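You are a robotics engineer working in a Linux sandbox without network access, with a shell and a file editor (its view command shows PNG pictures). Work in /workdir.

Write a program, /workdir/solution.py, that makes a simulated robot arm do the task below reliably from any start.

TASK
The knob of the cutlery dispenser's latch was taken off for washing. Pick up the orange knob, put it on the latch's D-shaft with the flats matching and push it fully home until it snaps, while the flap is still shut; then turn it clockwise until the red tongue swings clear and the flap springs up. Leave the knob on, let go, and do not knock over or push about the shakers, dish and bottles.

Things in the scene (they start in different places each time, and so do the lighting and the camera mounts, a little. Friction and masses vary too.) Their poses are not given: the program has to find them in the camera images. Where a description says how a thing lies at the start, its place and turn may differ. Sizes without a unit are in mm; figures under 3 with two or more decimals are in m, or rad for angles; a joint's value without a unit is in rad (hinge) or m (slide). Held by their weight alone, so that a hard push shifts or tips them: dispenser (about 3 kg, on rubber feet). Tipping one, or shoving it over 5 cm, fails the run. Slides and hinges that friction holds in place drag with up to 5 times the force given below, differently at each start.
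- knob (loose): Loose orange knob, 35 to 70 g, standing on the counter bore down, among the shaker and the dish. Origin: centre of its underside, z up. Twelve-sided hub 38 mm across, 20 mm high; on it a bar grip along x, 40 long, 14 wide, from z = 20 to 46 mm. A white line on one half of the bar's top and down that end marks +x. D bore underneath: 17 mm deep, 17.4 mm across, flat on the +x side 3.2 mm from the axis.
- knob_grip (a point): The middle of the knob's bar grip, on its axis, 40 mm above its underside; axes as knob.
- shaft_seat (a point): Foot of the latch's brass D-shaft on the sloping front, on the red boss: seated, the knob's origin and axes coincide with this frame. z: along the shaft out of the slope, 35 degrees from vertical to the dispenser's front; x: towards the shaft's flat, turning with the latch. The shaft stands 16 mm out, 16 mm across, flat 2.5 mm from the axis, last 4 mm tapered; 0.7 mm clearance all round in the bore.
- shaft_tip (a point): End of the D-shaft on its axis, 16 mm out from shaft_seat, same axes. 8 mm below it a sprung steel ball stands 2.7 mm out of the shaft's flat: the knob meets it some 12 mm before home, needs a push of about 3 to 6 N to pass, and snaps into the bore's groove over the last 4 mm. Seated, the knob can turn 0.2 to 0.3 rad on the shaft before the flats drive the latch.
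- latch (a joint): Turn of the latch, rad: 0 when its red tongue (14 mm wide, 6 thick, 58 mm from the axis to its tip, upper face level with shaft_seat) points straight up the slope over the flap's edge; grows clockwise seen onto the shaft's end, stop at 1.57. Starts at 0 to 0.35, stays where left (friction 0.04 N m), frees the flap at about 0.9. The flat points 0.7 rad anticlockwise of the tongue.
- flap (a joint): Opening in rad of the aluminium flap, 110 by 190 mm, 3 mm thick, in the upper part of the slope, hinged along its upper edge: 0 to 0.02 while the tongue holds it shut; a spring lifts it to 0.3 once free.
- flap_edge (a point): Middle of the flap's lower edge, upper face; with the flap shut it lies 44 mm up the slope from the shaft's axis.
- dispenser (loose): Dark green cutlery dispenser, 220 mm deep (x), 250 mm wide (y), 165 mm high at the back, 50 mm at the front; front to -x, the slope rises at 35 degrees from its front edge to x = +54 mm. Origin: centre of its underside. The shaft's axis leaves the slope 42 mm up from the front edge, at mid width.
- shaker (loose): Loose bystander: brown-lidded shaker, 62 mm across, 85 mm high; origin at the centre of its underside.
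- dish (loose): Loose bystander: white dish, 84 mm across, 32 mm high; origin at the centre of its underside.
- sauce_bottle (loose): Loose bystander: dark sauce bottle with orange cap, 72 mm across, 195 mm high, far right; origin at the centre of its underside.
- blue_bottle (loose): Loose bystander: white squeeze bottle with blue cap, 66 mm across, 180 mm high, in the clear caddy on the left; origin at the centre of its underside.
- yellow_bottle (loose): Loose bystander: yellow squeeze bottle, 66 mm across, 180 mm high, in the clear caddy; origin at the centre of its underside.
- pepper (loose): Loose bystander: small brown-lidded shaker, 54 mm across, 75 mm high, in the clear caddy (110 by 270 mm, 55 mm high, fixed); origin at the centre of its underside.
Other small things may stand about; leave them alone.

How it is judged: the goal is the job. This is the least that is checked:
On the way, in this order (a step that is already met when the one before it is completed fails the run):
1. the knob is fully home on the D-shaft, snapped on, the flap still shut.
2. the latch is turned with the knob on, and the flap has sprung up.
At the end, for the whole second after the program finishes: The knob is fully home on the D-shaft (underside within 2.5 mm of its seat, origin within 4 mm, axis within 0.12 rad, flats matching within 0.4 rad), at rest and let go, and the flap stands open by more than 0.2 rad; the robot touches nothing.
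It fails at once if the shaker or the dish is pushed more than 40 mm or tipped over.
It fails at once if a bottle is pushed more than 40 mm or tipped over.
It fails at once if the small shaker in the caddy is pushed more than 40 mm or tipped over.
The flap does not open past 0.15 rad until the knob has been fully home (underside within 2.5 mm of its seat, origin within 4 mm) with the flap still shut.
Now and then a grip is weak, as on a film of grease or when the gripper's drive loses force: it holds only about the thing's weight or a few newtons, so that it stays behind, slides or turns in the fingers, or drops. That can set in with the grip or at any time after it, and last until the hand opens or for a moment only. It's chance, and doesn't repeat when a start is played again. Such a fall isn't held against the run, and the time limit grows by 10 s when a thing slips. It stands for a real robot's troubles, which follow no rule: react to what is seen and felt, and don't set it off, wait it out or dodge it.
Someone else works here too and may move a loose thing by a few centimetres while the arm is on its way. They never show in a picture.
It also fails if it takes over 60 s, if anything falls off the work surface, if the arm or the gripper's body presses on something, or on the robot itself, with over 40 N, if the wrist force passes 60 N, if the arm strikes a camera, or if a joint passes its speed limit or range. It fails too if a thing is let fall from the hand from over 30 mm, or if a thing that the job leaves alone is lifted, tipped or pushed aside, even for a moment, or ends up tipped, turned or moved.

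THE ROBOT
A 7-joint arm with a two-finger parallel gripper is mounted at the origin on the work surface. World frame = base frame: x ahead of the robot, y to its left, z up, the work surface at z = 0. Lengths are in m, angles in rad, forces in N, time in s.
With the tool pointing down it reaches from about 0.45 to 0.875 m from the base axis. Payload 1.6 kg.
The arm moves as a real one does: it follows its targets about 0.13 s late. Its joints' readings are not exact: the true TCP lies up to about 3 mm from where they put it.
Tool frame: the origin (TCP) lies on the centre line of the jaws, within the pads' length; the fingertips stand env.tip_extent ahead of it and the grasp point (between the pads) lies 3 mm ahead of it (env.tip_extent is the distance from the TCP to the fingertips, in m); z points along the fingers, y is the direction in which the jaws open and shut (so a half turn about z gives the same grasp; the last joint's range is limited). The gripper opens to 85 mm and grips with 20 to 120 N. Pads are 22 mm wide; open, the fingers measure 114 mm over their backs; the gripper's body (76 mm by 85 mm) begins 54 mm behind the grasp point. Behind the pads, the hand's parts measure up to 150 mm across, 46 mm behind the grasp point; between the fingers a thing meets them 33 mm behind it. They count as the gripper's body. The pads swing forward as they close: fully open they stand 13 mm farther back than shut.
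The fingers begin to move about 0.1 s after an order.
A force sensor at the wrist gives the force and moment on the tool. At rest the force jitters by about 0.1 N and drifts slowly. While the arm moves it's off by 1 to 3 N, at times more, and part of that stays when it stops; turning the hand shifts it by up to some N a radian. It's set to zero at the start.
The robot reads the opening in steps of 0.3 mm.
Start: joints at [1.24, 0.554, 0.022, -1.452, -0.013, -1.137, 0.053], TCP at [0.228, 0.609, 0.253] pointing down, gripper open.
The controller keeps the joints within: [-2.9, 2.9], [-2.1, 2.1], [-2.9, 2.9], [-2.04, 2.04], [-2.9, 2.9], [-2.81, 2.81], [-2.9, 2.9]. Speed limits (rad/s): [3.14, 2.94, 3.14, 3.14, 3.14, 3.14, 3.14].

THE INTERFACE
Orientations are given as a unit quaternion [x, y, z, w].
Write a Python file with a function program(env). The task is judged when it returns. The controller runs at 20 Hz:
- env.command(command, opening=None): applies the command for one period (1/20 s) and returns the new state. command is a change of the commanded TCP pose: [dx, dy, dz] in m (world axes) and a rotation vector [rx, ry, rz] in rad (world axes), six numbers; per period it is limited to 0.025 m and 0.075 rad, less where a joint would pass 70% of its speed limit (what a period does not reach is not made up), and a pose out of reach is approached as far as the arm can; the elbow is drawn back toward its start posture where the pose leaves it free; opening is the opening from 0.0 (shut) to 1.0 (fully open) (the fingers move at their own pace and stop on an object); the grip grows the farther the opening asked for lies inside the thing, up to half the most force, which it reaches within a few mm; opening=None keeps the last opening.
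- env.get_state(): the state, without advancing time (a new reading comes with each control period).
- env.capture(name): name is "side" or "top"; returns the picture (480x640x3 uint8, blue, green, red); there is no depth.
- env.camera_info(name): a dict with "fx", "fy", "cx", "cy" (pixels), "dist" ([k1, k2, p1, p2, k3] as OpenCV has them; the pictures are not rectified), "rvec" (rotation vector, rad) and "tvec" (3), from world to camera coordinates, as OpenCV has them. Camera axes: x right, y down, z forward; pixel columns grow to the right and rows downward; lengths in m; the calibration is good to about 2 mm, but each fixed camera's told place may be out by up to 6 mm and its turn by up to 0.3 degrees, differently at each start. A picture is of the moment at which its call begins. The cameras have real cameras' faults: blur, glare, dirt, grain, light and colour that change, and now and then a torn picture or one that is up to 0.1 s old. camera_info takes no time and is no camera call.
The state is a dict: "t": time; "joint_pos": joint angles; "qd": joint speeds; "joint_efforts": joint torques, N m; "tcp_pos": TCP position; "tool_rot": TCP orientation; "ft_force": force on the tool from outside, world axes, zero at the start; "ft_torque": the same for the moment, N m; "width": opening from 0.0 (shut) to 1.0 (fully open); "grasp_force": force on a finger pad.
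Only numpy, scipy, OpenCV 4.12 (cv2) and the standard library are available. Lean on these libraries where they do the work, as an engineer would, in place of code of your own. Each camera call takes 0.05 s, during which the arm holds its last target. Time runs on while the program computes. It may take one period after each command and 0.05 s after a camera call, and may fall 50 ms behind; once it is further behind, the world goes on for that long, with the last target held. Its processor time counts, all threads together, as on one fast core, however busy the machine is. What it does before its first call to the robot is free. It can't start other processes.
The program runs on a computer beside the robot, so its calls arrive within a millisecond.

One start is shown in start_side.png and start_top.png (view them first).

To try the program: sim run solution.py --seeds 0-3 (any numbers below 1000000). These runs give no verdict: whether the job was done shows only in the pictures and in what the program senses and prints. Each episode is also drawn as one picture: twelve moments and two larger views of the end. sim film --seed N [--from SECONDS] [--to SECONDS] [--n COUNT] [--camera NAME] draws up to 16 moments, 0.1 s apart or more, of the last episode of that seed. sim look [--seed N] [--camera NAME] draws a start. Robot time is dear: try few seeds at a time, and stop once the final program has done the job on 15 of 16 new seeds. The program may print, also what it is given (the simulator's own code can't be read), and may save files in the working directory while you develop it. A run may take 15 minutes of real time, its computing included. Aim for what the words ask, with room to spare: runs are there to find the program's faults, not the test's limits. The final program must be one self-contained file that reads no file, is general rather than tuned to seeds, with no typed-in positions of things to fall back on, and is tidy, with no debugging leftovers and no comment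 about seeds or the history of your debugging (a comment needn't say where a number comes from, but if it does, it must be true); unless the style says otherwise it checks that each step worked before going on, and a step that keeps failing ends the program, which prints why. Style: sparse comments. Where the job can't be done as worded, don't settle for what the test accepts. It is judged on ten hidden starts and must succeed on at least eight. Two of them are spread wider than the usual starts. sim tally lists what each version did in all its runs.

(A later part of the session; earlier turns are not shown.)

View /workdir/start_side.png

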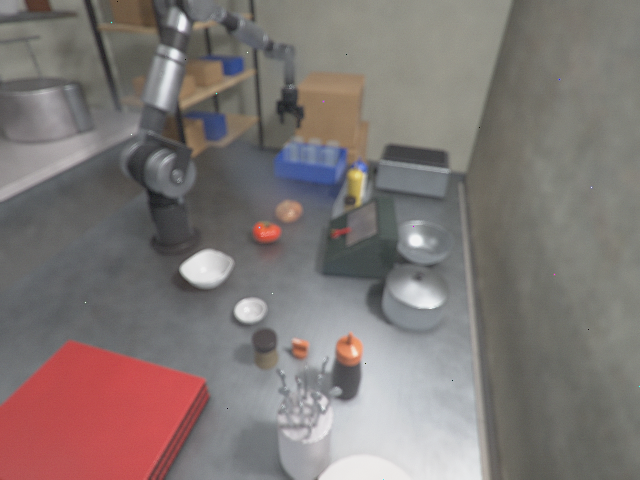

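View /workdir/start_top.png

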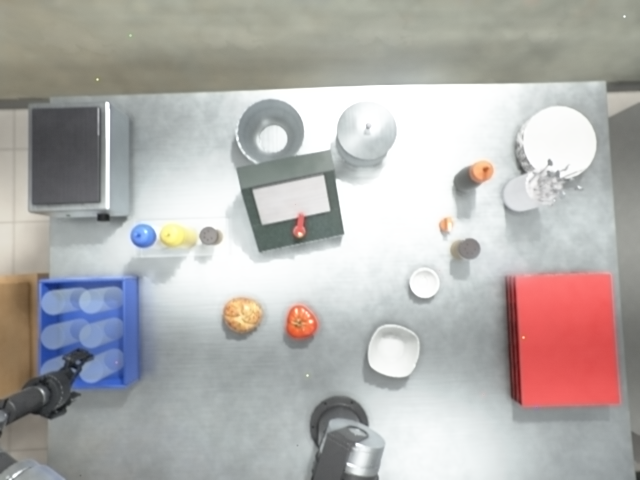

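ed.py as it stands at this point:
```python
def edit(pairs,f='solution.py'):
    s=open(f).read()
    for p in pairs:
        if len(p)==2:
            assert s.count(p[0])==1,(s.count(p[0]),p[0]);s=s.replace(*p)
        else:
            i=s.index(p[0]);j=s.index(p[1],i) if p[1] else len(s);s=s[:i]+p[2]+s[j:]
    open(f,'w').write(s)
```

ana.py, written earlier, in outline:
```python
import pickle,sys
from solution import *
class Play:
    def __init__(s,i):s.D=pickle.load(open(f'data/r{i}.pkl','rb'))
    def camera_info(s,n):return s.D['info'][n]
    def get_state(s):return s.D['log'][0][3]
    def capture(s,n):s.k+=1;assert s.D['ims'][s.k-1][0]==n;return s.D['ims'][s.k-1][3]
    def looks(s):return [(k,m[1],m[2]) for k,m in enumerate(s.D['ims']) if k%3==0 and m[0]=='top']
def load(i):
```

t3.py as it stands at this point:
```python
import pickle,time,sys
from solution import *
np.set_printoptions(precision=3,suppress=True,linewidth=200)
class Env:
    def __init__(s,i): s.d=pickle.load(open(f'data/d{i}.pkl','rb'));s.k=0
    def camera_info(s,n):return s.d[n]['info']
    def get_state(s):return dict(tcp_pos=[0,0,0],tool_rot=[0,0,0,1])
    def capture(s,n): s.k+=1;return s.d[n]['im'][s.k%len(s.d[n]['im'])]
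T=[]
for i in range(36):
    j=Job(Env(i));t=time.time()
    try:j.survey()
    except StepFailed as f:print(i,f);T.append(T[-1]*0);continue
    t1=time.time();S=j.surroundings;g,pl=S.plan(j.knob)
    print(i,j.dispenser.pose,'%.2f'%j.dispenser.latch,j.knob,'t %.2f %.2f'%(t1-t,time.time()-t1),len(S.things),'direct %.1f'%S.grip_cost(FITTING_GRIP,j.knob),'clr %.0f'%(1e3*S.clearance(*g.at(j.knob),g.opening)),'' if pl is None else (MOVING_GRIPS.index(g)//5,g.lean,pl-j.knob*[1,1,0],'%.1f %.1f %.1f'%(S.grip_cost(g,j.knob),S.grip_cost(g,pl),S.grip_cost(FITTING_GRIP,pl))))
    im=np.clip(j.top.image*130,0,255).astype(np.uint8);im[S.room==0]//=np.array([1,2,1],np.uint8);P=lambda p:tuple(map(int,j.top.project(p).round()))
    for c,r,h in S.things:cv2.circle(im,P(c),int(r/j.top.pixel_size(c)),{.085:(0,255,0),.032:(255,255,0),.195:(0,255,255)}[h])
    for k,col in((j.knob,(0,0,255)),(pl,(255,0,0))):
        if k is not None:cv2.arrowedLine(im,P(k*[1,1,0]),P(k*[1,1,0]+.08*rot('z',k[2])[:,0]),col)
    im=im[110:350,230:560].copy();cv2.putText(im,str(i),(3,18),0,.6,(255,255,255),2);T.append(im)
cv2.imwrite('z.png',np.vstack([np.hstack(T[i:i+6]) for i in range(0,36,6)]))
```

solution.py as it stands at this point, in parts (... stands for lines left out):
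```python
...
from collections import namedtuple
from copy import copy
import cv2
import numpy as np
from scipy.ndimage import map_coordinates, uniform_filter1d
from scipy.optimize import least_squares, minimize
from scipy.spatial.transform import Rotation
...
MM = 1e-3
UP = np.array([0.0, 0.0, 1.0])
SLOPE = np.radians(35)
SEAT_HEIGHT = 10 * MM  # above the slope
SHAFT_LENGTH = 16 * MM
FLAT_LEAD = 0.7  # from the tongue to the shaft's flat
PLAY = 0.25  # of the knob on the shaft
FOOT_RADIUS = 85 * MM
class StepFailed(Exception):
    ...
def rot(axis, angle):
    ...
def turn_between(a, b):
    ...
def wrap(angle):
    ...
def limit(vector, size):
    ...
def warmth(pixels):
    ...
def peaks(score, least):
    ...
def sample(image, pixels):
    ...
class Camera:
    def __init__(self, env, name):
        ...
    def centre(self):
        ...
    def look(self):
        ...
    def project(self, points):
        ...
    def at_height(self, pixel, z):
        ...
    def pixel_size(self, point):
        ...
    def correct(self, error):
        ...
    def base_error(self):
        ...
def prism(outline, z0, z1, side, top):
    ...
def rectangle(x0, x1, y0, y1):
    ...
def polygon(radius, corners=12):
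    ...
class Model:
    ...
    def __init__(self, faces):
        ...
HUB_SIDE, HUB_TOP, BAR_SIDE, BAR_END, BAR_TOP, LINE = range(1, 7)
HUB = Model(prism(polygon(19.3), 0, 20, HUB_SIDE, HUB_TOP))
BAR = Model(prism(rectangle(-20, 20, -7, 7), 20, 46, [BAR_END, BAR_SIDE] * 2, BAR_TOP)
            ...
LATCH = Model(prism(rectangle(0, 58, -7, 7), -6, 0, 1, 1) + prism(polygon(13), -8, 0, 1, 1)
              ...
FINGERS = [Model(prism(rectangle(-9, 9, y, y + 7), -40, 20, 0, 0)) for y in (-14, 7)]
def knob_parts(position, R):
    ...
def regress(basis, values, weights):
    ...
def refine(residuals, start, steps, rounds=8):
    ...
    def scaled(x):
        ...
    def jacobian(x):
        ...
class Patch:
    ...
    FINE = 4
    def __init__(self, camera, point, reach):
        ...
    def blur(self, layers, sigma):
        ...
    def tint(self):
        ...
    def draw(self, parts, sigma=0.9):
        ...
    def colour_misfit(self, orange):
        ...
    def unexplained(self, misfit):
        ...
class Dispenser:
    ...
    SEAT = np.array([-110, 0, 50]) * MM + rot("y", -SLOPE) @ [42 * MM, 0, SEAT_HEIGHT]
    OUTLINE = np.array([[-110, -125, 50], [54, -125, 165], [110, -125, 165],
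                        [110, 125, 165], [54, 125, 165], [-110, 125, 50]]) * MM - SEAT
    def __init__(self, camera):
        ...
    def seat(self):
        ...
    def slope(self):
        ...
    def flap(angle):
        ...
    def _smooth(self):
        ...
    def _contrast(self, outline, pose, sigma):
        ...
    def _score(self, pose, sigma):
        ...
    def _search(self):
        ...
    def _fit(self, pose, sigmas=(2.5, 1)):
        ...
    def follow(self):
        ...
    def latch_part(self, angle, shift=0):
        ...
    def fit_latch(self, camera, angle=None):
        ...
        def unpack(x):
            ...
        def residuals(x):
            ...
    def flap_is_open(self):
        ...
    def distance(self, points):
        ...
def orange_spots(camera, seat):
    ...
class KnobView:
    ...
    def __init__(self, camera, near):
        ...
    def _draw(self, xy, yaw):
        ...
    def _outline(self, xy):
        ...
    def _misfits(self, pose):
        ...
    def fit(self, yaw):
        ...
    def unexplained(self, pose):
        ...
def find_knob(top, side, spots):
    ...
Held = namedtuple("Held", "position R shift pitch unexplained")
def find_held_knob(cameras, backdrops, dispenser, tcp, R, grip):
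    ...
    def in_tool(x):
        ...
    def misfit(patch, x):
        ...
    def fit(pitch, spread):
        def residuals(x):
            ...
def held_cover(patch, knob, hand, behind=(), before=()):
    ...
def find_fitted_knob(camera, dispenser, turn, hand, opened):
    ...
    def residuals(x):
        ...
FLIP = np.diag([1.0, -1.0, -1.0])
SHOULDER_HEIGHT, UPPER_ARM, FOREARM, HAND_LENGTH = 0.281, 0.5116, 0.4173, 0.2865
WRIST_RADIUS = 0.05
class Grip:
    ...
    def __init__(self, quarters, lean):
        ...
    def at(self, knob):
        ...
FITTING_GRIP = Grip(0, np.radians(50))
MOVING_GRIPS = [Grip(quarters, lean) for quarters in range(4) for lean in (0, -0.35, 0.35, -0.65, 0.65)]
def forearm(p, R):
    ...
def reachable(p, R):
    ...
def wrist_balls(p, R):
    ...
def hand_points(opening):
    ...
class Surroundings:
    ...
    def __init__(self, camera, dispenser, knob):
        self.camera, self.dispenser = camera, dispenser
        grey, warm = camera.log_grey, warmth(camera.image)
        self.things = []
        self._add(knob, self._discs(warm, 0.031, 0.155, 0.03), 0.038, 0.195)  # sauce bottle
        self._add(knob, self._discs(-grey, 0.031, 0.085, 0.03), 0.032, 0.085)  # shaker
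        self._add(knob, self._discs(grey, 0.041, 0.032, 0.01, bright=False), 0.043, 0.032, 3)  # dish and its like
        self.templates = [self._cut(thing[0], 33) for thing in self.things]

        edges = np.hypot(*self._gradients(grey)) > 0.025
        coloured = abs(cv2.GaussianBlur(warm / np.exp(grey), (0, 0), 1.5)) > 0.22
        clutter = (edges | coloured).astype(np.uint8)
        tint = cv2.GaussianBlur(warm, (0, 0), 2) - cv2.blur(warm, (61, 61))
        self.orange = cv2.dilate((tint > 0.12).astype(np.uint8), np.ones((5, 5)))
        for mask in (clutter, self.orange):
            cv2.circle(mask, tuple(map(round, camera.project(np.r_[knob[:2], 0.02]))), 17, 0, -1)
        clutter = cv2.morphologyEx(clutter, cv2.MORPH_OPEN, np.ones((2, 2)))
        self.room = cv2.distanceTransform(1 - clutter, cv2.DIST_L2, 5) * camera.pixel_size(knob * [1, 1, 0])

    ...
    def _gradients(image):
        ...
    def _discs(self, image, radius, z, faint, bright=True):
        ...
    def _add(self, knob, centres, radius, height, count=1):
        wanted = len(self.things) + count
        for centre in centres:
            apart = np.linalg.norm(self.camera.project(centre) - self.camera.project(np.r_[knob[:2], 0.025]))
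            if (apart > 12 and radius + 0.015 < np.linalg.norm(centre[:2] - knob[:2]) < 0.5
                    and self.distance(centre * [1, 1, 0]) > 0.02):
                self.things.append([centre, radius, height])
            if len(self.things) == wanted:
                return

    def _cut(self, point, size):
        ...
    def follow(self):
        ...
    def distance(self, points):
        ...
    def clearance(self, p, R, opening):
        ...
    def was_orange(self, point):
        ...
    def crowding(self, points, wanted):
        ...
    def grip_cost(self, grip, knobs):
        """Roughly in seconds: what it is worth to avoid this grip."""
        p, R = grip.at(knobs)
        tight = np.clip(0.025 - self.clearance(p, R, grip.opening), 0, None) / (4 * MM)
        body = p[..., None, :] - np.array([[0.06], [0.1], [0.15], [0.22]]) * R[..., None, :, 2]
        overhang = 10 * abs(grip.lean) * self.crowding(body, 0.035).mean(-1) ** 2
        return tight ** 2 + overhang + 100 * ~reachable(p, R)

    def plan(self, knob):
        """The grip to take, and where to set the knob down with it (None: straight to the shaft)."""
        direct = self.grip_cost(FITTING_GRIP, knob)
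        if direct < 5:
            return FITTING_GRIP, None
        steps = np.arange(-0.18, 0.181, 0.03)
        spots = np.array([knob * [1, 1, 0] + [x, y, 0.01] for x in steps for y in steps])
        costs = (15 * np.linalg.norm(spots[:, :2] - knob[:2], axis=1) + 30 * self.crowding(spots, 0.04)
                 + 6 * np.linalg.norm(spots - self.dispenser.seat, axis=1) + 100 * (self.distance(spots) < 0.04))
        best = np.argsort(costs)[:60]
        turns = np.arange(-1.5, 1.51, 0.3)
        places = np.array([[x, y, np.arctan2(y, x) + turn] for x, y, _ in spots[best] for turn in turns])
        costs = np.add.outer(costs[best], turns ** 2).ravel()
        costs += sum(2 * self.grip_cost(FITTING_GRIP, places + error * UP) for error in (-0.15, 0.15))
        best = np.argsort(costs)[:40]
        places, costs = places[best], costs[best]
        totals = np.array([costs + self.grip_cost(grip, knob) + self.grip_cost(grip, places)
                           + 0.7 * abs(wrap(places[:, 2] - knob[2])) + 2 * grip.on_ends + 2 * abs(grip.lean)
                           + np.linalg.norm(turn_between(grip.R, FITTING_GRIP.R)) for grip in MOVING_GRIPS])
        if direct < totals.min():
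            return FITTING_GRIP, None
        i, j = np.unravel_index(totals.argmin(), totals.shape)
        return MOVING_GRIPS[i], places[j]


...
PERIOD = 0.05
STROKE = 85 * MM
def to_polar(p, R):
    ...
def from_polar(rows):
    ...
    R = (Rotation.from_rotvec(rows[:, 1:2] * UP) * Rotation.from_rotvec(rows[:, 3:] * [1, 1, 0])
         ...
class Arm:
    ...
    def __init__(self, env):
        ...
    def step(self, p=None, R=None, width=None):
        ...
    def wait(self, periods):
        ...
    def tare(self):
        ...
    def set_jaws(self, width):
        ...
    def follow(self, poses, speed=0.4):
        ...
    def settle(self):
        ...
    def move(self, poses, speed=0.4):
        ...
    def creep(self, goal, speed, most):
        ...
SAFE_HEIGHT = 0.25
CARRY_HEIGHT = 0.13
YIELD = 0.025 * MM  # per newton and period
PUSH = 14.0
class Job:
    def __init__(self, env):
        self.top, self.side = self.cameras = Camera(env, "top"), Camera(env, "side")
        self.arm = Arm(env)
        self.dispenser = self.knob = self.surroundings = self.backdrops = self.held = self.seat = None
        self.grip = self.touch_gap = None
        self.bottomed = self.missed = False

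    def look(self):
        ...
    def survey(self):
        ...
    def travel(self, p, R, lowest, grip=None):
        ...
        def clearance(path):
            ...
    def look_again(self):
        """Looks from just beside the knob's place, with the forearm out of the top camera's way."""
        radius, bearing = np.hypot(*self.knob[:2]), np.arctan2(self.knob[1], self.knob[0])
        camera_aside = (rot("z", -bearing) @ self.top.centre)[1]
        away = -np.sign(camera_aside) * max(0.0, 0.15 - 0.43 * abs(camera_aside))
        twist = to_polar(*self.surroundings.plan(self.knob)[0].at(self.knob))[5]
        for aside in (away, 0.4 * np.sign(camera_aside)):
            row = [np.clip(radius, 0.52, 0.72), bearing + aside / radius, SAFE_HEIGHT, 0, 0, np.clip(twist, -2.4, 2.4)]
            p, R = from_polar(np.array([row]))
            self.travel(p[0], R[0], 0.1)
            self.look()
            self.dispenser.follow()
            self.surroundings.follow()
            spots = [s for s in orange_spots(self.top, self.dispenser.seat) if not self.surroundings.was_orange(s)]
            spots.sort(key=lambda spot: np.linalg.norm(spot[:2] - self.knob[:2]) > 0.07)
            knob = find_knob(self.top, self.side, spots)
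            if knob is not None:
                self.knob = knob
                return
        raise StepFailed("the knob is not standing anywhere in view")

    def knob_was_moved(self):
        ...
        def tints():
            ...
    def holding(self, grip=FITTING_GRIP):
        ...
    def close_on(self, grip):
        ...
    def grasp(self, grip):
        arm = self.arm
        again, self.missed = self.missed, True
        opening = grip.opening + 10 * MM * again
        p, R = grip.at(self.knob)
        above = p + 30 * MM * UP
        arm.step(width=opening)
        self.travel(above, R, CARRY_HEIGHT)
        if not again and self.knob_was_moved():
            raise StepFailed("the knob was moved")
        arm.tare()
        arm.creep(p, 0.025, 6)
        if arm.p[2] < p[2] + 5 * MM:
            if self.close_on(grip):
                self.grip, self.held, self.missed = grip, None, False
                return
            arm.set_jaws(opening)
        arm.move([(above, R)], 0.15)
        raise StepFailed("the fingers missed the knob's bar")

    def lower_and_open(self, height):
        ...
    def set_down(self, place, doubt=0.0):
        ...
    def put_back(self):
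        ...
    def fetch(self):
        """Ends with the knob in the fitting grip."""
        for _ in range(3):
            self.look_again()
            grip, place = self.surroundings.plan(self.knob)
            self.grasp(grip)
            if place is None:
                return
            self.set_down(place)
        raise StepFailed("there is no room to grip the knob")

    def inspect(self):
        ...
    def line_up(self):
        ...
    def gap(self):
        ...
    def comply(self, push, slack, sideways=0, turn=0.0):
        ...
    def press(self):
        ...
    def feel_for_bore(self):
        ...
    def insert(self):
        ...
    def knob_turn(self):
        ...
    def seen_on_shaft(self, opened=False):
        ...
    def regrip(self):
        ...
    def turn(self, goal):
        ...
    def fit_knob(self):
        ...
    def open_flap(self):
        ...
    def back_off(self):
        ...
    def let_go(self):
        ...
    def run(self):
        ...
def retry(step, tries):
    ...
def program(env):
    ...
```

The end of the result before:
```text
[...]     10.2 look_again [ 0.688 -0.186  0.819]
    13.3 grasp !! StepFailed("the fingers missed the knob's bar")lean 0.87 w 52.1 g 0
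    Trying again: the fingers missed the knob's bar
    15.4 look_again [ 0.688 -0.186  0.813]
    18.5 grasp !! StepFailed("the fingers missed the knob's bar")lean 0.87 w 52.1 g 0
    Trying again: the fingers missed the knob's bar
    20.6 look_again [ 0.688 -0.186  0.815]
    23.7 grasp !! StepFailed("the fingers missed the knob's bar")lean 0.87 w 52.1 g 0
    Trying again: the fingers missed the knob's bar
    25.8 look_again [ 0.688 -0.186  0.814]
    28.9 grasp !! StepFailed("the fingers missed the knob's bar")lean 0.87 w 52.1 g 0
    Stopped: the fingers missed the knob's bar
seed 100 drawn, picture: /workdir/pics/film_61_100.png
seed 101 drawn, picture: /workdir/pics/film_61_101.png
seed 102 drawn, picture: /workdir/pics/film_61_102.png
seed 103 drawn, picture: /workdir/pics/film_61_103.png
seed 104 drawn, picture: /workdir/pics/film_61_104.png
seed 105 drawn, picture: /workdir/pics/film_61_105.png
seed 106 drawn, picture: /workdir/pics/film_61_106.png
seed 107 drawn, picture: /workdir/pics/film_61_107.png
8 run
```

```bash
cd /workdir; python3 ana.py log 107 6.6 7.8 2; sim film --seed 107 --from 7.2 --to 7.4 --n 1 --camera side; cp $(ls -t pics/* | head -1) z2.png
```

View /workdir/pics/film_61_107.png

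```text
6.78 grasp [ 690.95 -182.81   76.79] [0.33 0.25 0.29] w 42.0 g 0.0 [ 0.05  1.23 -0.15 -0.91 -0.48 -1.63 -0.73]
6.88 grasp [ 690.97 -182.82   76.77] [0.04 0.29 0.38] w 42.0 g 0.0 [ 0.05  1.23 -0.15 -0.91 -0.48 -1.63 -0.73]
6.97 grasp [ 691.12 -182.86   76.27] [ 0.11 -0.22 -0.18] w 42.0 g 0.0 [ 0.05  1.23 -0.15 -0.91 -0.48 -1.63 -0.73]
7.08 grasp [ 690.97 -182.95   73.99] [-0.59  0.88  0.56] w 42.0 g 0.0 [ 0.05  1.24 -0.15 -0.91 -0.48 -1.63 -0.72]
7.17 grasp [ 690.78 -183.04   71.  ] [ 0.16  0.3  -0.26] w 42.0 g 0.0 [ 0.05  1.24 -0.15 -0.91 -0.48 -1.62 -0.72]
7.28 grasp [ 690.68 -183.09   68.22] [-0.01  0.5   0.08] w 42.0 g 0.0 [ 0.05  1.24 -0.15 -0.91 -0.48 -1.62 -0.72]
7.38 grasp [ 690.76 -182.78   65.52] [-0.6   0.69  0.12] w 42.0 g 0.0 [ 0.05  1.25 -0.15 -0.91 -0.48 -1.62 -0.72]
7.47 grasp [ 690.6  -182.75   65.39] [-7.72  2.23 15.92] w 42.0 g 0.0 [ 0.05  1.25 -0.15 -0.91 -0.48 -1.62 -0.72]
7.58 grasp [ 690.79 -182.76   65.46] [-1.14 -0.5   2.21] w 42.0 g 0.0 [ 0.05  1.25 -0.15 -0.91 -0.48 -1.62 -0.72]
7.67 grasp [ 691.09 -182.74   65.55] [-0.16 -0.   -0.12] w 42.0 g 0.0 [ 0.05  1.25 -0.15 -0.91 -0.48 -1.62 -0.72]
7.78 grasp [ 691.34 -182.62   66.24] [0.46 0.11 0.22] w 42.0 g 0.0 [ 0.05  1.25 -0.15 -0.91 -0.48 -1.62 -0.72]
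picture: /workdir/pics/part_1_107.png
```

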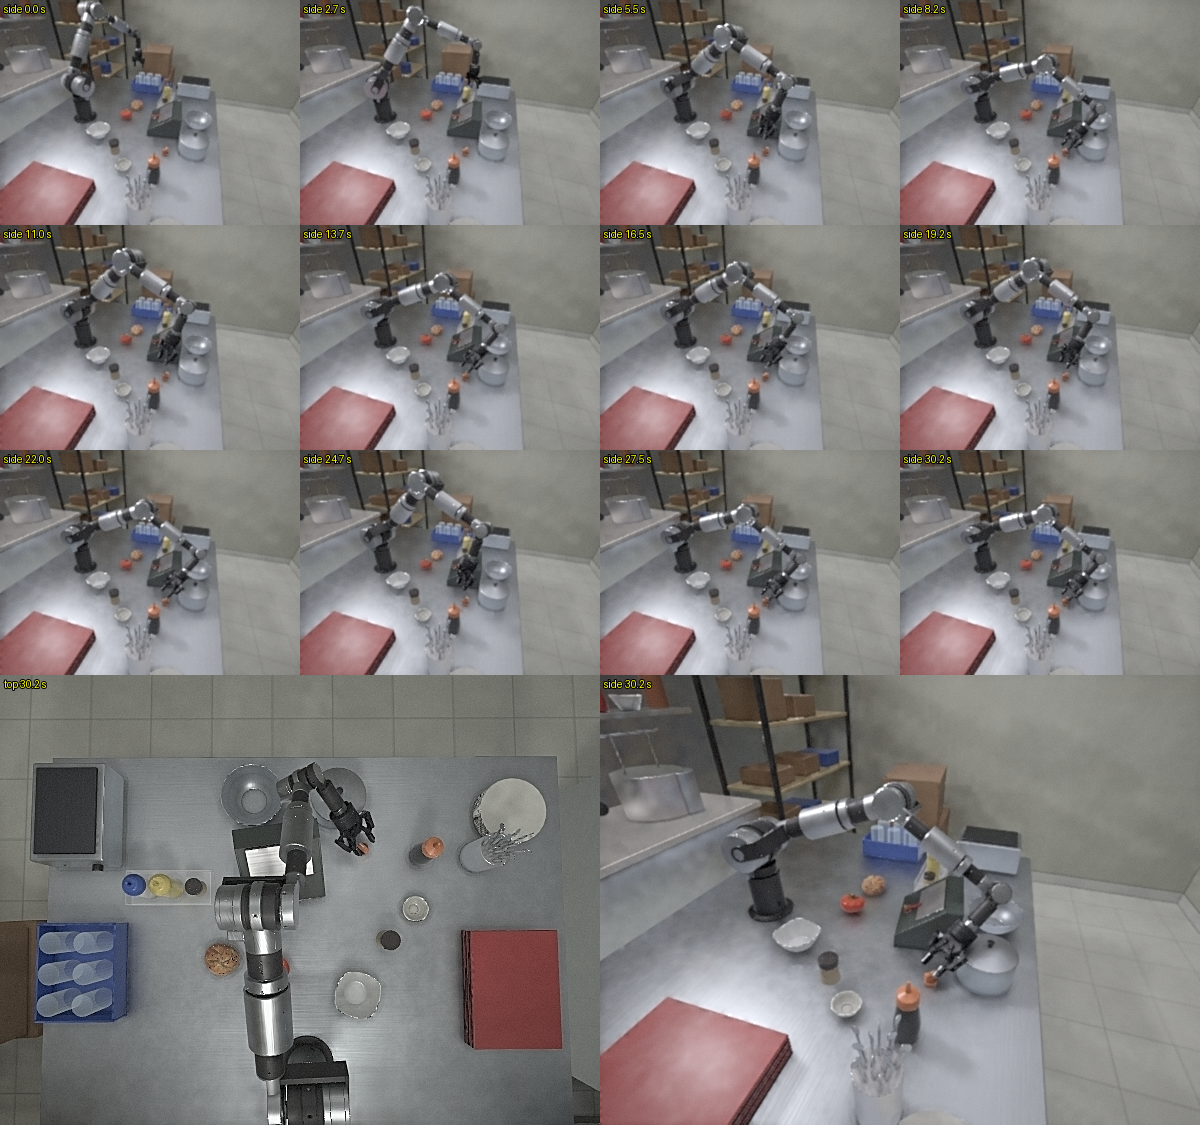

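```bash
cd /workdir; python3 - <<'E'
from ed import edit
edit([
("        self._add(knob, self._discs(grey, 0.041","        self._add(knob, self._discs(grey, 0.082, 0.11, 0.01, bright=False), 0.09, 0.14, 2)  # pots\n        self._add(knob, self._discs(grey, 0.041"),
('        body = p[..., None, :] - np.array','    def plan','''        # Clutter of unknown height: keep the leaning hand from hanging over it.
        body = p[..., None, :] - np.linspace([0.05], [HAND_LENGTH], 9) * R[..., None, :, 2] - 0.03 * UP
        crowding = self.crowding(body, 0.045) * np.linspace(1, 0.6, 9)
        overhang = 12 * abs(grip.lean) * (crowding.max(-1) ** 2 + crowding.mean(-1))
        return tight ** 2 + overhang + 100 * ~reachable(p, R)

'''),
("    def plan(self, knob):","    def plan(self, knob, failed):"),
("        direct = self.grip_cost(FITTING_GRIP, knob)\n","        def here(grip):\n            return self.grip_cost(grip, knob) + 30 * failed.count(grip)\n        direct = here(FITTING_GRIP)\n"),
("if direct < 5:","if direct < 3:"),("if direct < totals.min():","if direct + 4 < totals.min():"),
("costs + self.grip_cost(grip, knob) + self","costs + here(grip) + self"),
("sum(2 * self.grip_cost(FITTING_GRIP, places","sum(self.grip_cost(FITTING_GRIP, places"),
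("plan(self.knob)[0]","plan(self.knob, self.failed_grips)[0]"),("plan(self.knob)\n","plan(self.knob, self.failed_grips)\n"),
("self.bottomed = self.missed = False\n","self.bottomed = self.missed = False\n        self.failed_grips = []\n"),
("self.grip, self.held, self.missed = grip, None, False\n","self.grip, self.held, self.missed, self.failed_grips = grip, None, False, []\n"),
("        arm.move([(above, R)], 0.15)\n","        self.failed_grips.append(grip)\n        arm.move([(above, R)], 0.15)\n"),
("self.distance(centre * [1, 1, 0]) > 0.02","self.distance(centre * [1, 1, 0]) > 0.6 * radius"),
])
edit([("S.plan(j.knob)","S.plan(j.knob,[])"),("{.085:","{.14:(255,255,255),.085:"),("im[110:350,230:560]","im[100:340,230:560]"),("k*[1,1,0]+.08*rot('z',k[2])[:,0]","k*[1,1,0]+(.2*rot('z',k[2])[:,0]+[0,0,.2] if k is pl or pl is None else .05*rot('z',k[2])[:,0])"),("),col)","),col,tipLength=.05)")],'t3.py')
E
OMP_NUM_THREADS=1 python3 t3.py | sed 's/\[.*\] t //'; python3 - <<'E'
from ana import *
e,j=load(107);S=j.surroundings;print(S.things,S.clearance(*FITTING_GRIP.at(j.knob),.042),S.grip_cost(FITTING_GRIP,j.knob),S.plan(j.knob,[]))
E
```

View /workdir/z.png

```text
0 0.81 0.04 7 direct 100.0 clr 69 (1, 0, array([-0.09 ,  0.06 , -0.236]), '0.0 0.0 4.8')
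1 0.75 0.04 7 direct 105.6 clr 74 (1, 0.35, array([ 0.   ,  0.15 , -1.529]), '2.0 0.0 0.0')
2 0.76 0.04 7 direct 299.3 clr 22 (0, 0, array([ 0.   , -0.03 , -0.276]), '0.6 0.4 7.2')
3 0.72 0.04 7 direct 20.1 clr 23 (0, 0, array([-0.09 , -0.18 , -1.036]), '0.3 0.0 2.6')
4 0.73 0.04 7 direct 100.5 clr 23 (1, 0, array([-0.09 ,  0.03 , -1.737]), '0.3 0.0 0.0')
5 0.83 0.04 7 direct 23.5 clr 64 (0, 0, array([-0.03,  0.  , -1.56]), '0.0 0.0 0.0')
6 0.74 0.04 7 direct 237.5 clr 22 (1, 0.35, array([-0.15 , -0.03 , -1.469]), '1.1 0.3 0.0')
7 0.73 0.04 7 direct 179.6 clr 56 (0, 0, array([ 0.   ,  0.   , -0.355]), '0.0 0.0 0.0')
8 0.65 0.04 7 direct 165.7 clr 29 (0, 0, array([-0.03 ,  0.03 , -1.482]), '0.0 0.0 0.0')
9 0.85 0.04 7 direct 141.4 clr 29 (1, 0.35, array([-0.06 , -0.03 , -1.506]), '0.0 0.0 0.0')
10 0.71 0.04 7 direct 192.0 clr 16 (2, 0, array([-0.03 ,  0.06 ,  0.147]), '4.5 0.0 0.0')
11 0.67 0.04 7 direct 45.3 clr 42 (0, 0, array([-0.06 ,  0.   , -1.803]), '0.0 0.0 0.0')
12 0.73 0.05 7 direct 103.6 clr 64 (1, 0, array([-0.06 ,  0.03 , -0.569]), '0.0 0.0 0.1')
13 0.73 0.04 7 direct 105.4 clr 73 (2, 0, array([ 0.   ,  0.   , -1.572]), '0.0 0.0 0.0')
14 0.72 0.04 7 direct 144.8 clr 23 (0, 0, array([ 0.06 , -0.06 , -0.285]), '0.2 0.0 0.0')
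15 0.66 0.04 7 direct 105.0 clr 27 (1, 0.35, array([-0.12 ,  0.   , -1.556]), '3.6 0.0 0.0')
16 0.69 0.04 7 direct 144.9 clr 31 (1, 0, array([-0.03 ,  0.   , -1.464]), '0.0 0.0 0.0')
17 0.78 0.04 7 direct 100.9 clr 52 (2, 0, array([ 0.   ,  0.06 , -1.775]), '0.0 0.0 6.9')
18 0.75 0.04 7 direct 189.3 clr 25 (0, 0, array([-0.06 ,  0.   , -1.475]), '0.0 0.0 0.0')
19 0.81 0.04 7 direct 110.6 clr 53 (0, 0, array([-0.03,  0.03, -1.59]), '0.0 0.0 0.0')
20 0.71 0.04 7 direct 112.1 clr 18 (0, 0, array([ 0.   , -0.03 , -0.544]), '3.0 0.0 2.9')
21 0.67 0.04 7 direct 7.3 clr 19 
22 0.80 0.04 7 direct 24.3 clr 25 (0, 0, array([ 0.03 ,  0.06 , -1.632]), '0.0 0.0 6.6')
23 0.61 0.05 7 direct 17.5 clr 32 (1, 0.35, array([-0.09 ,  0.   , -1.513]), '0.1 0.0 0.0')
24 0.70 0.04 7 direct 110.0 clr 53 (2, 0, array([ 0.   ,  0.   , -1.525]), '0.0 0.0 0.0')
25 0.83 0.04 7 direct 18.7 clr 28 (0, 0, array([ 0.09 ,  0.06 , -0.318]), '0.0 0.0 0.0')
26 0.80 0.04 7 direct 9.0 clr 74 (0, 0, array([ 0.03, -0.06, -1.29]), '0.0 0.0 0.0')
27 0.64 0.04 7 direct 118.3 clr 23 (2, 0, array([-0.18 , -0.15 , -1.328]), '0.3 0.0 0.0')
28 0.73 0.04 7 direct 125.5 clr 39 (0, 0, array([-0.15 , -0.12 ,  0.658]), '0.0 0.0 4.9')
29 0.73 0.04 7 direct 10.4 clr 35 (0, 0, array([-0.09 ,  0.06 , -1.543]), '0.0 0.0 0.0')
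30 0.89 0.04 7 direct 188.8 clr 39 (0, 0, array([ 0.12,  0.12, -0.8 ]), '0.0 0.0 0.0')
31 0.65 0.04 7 direct 186.8 clr 23 (1, 0, array([-0.06 ,  0.09 , -1.789]), '0.3 0.0 0.0')
32 0.75 0.05 7 direct 5.5 clr 54 (0, 0.35, array([ 0.06 ,  0.09 , -1.523]), '0.0 0.0 0.0')
33 0.73 0.04 7 direct 147.8 clr 27 (3, 0, array([ 0.03 ,  0.03 , -0.521]), '0.0 0.0 0.0')
34 0.68 0.04 7 direct 15.7 clr 37 (3, 0, array([-0.09, -0.03,  0.77]), '0.0 0.0 0.0')
35 0.71 0.04 7 direct 100.0 clr 79 (0, 0, array([ 0.   ,  0.03 , -1.341]), '0.0 0.0 0.0')
[[array([ 0.66, -0.37,  0.16]), 0.038, 0.195], [array([ 0.39, -0.26,  0.08]), 0.032, 0.085], [array([ 0.84, -0.1 ,  0.11]), 0.09, 0.14], [array([ 0.77, -0.59,  0.11]), 0.09, 0.14], [array([ 0.49, -0.35,  0.03]), 0.043, 0.032], [array([0.3 , 0.11, 0.03]), 0.043, 0.032], [array([ 0.65, -0.54,  0.03]), 0.043, 0.032]] -0.03675499382540639 251.2741308691425 (<solution.Grip object at 0x7f08ed377ed0>, array([ 0.63, -0.19, -0.59]))
```

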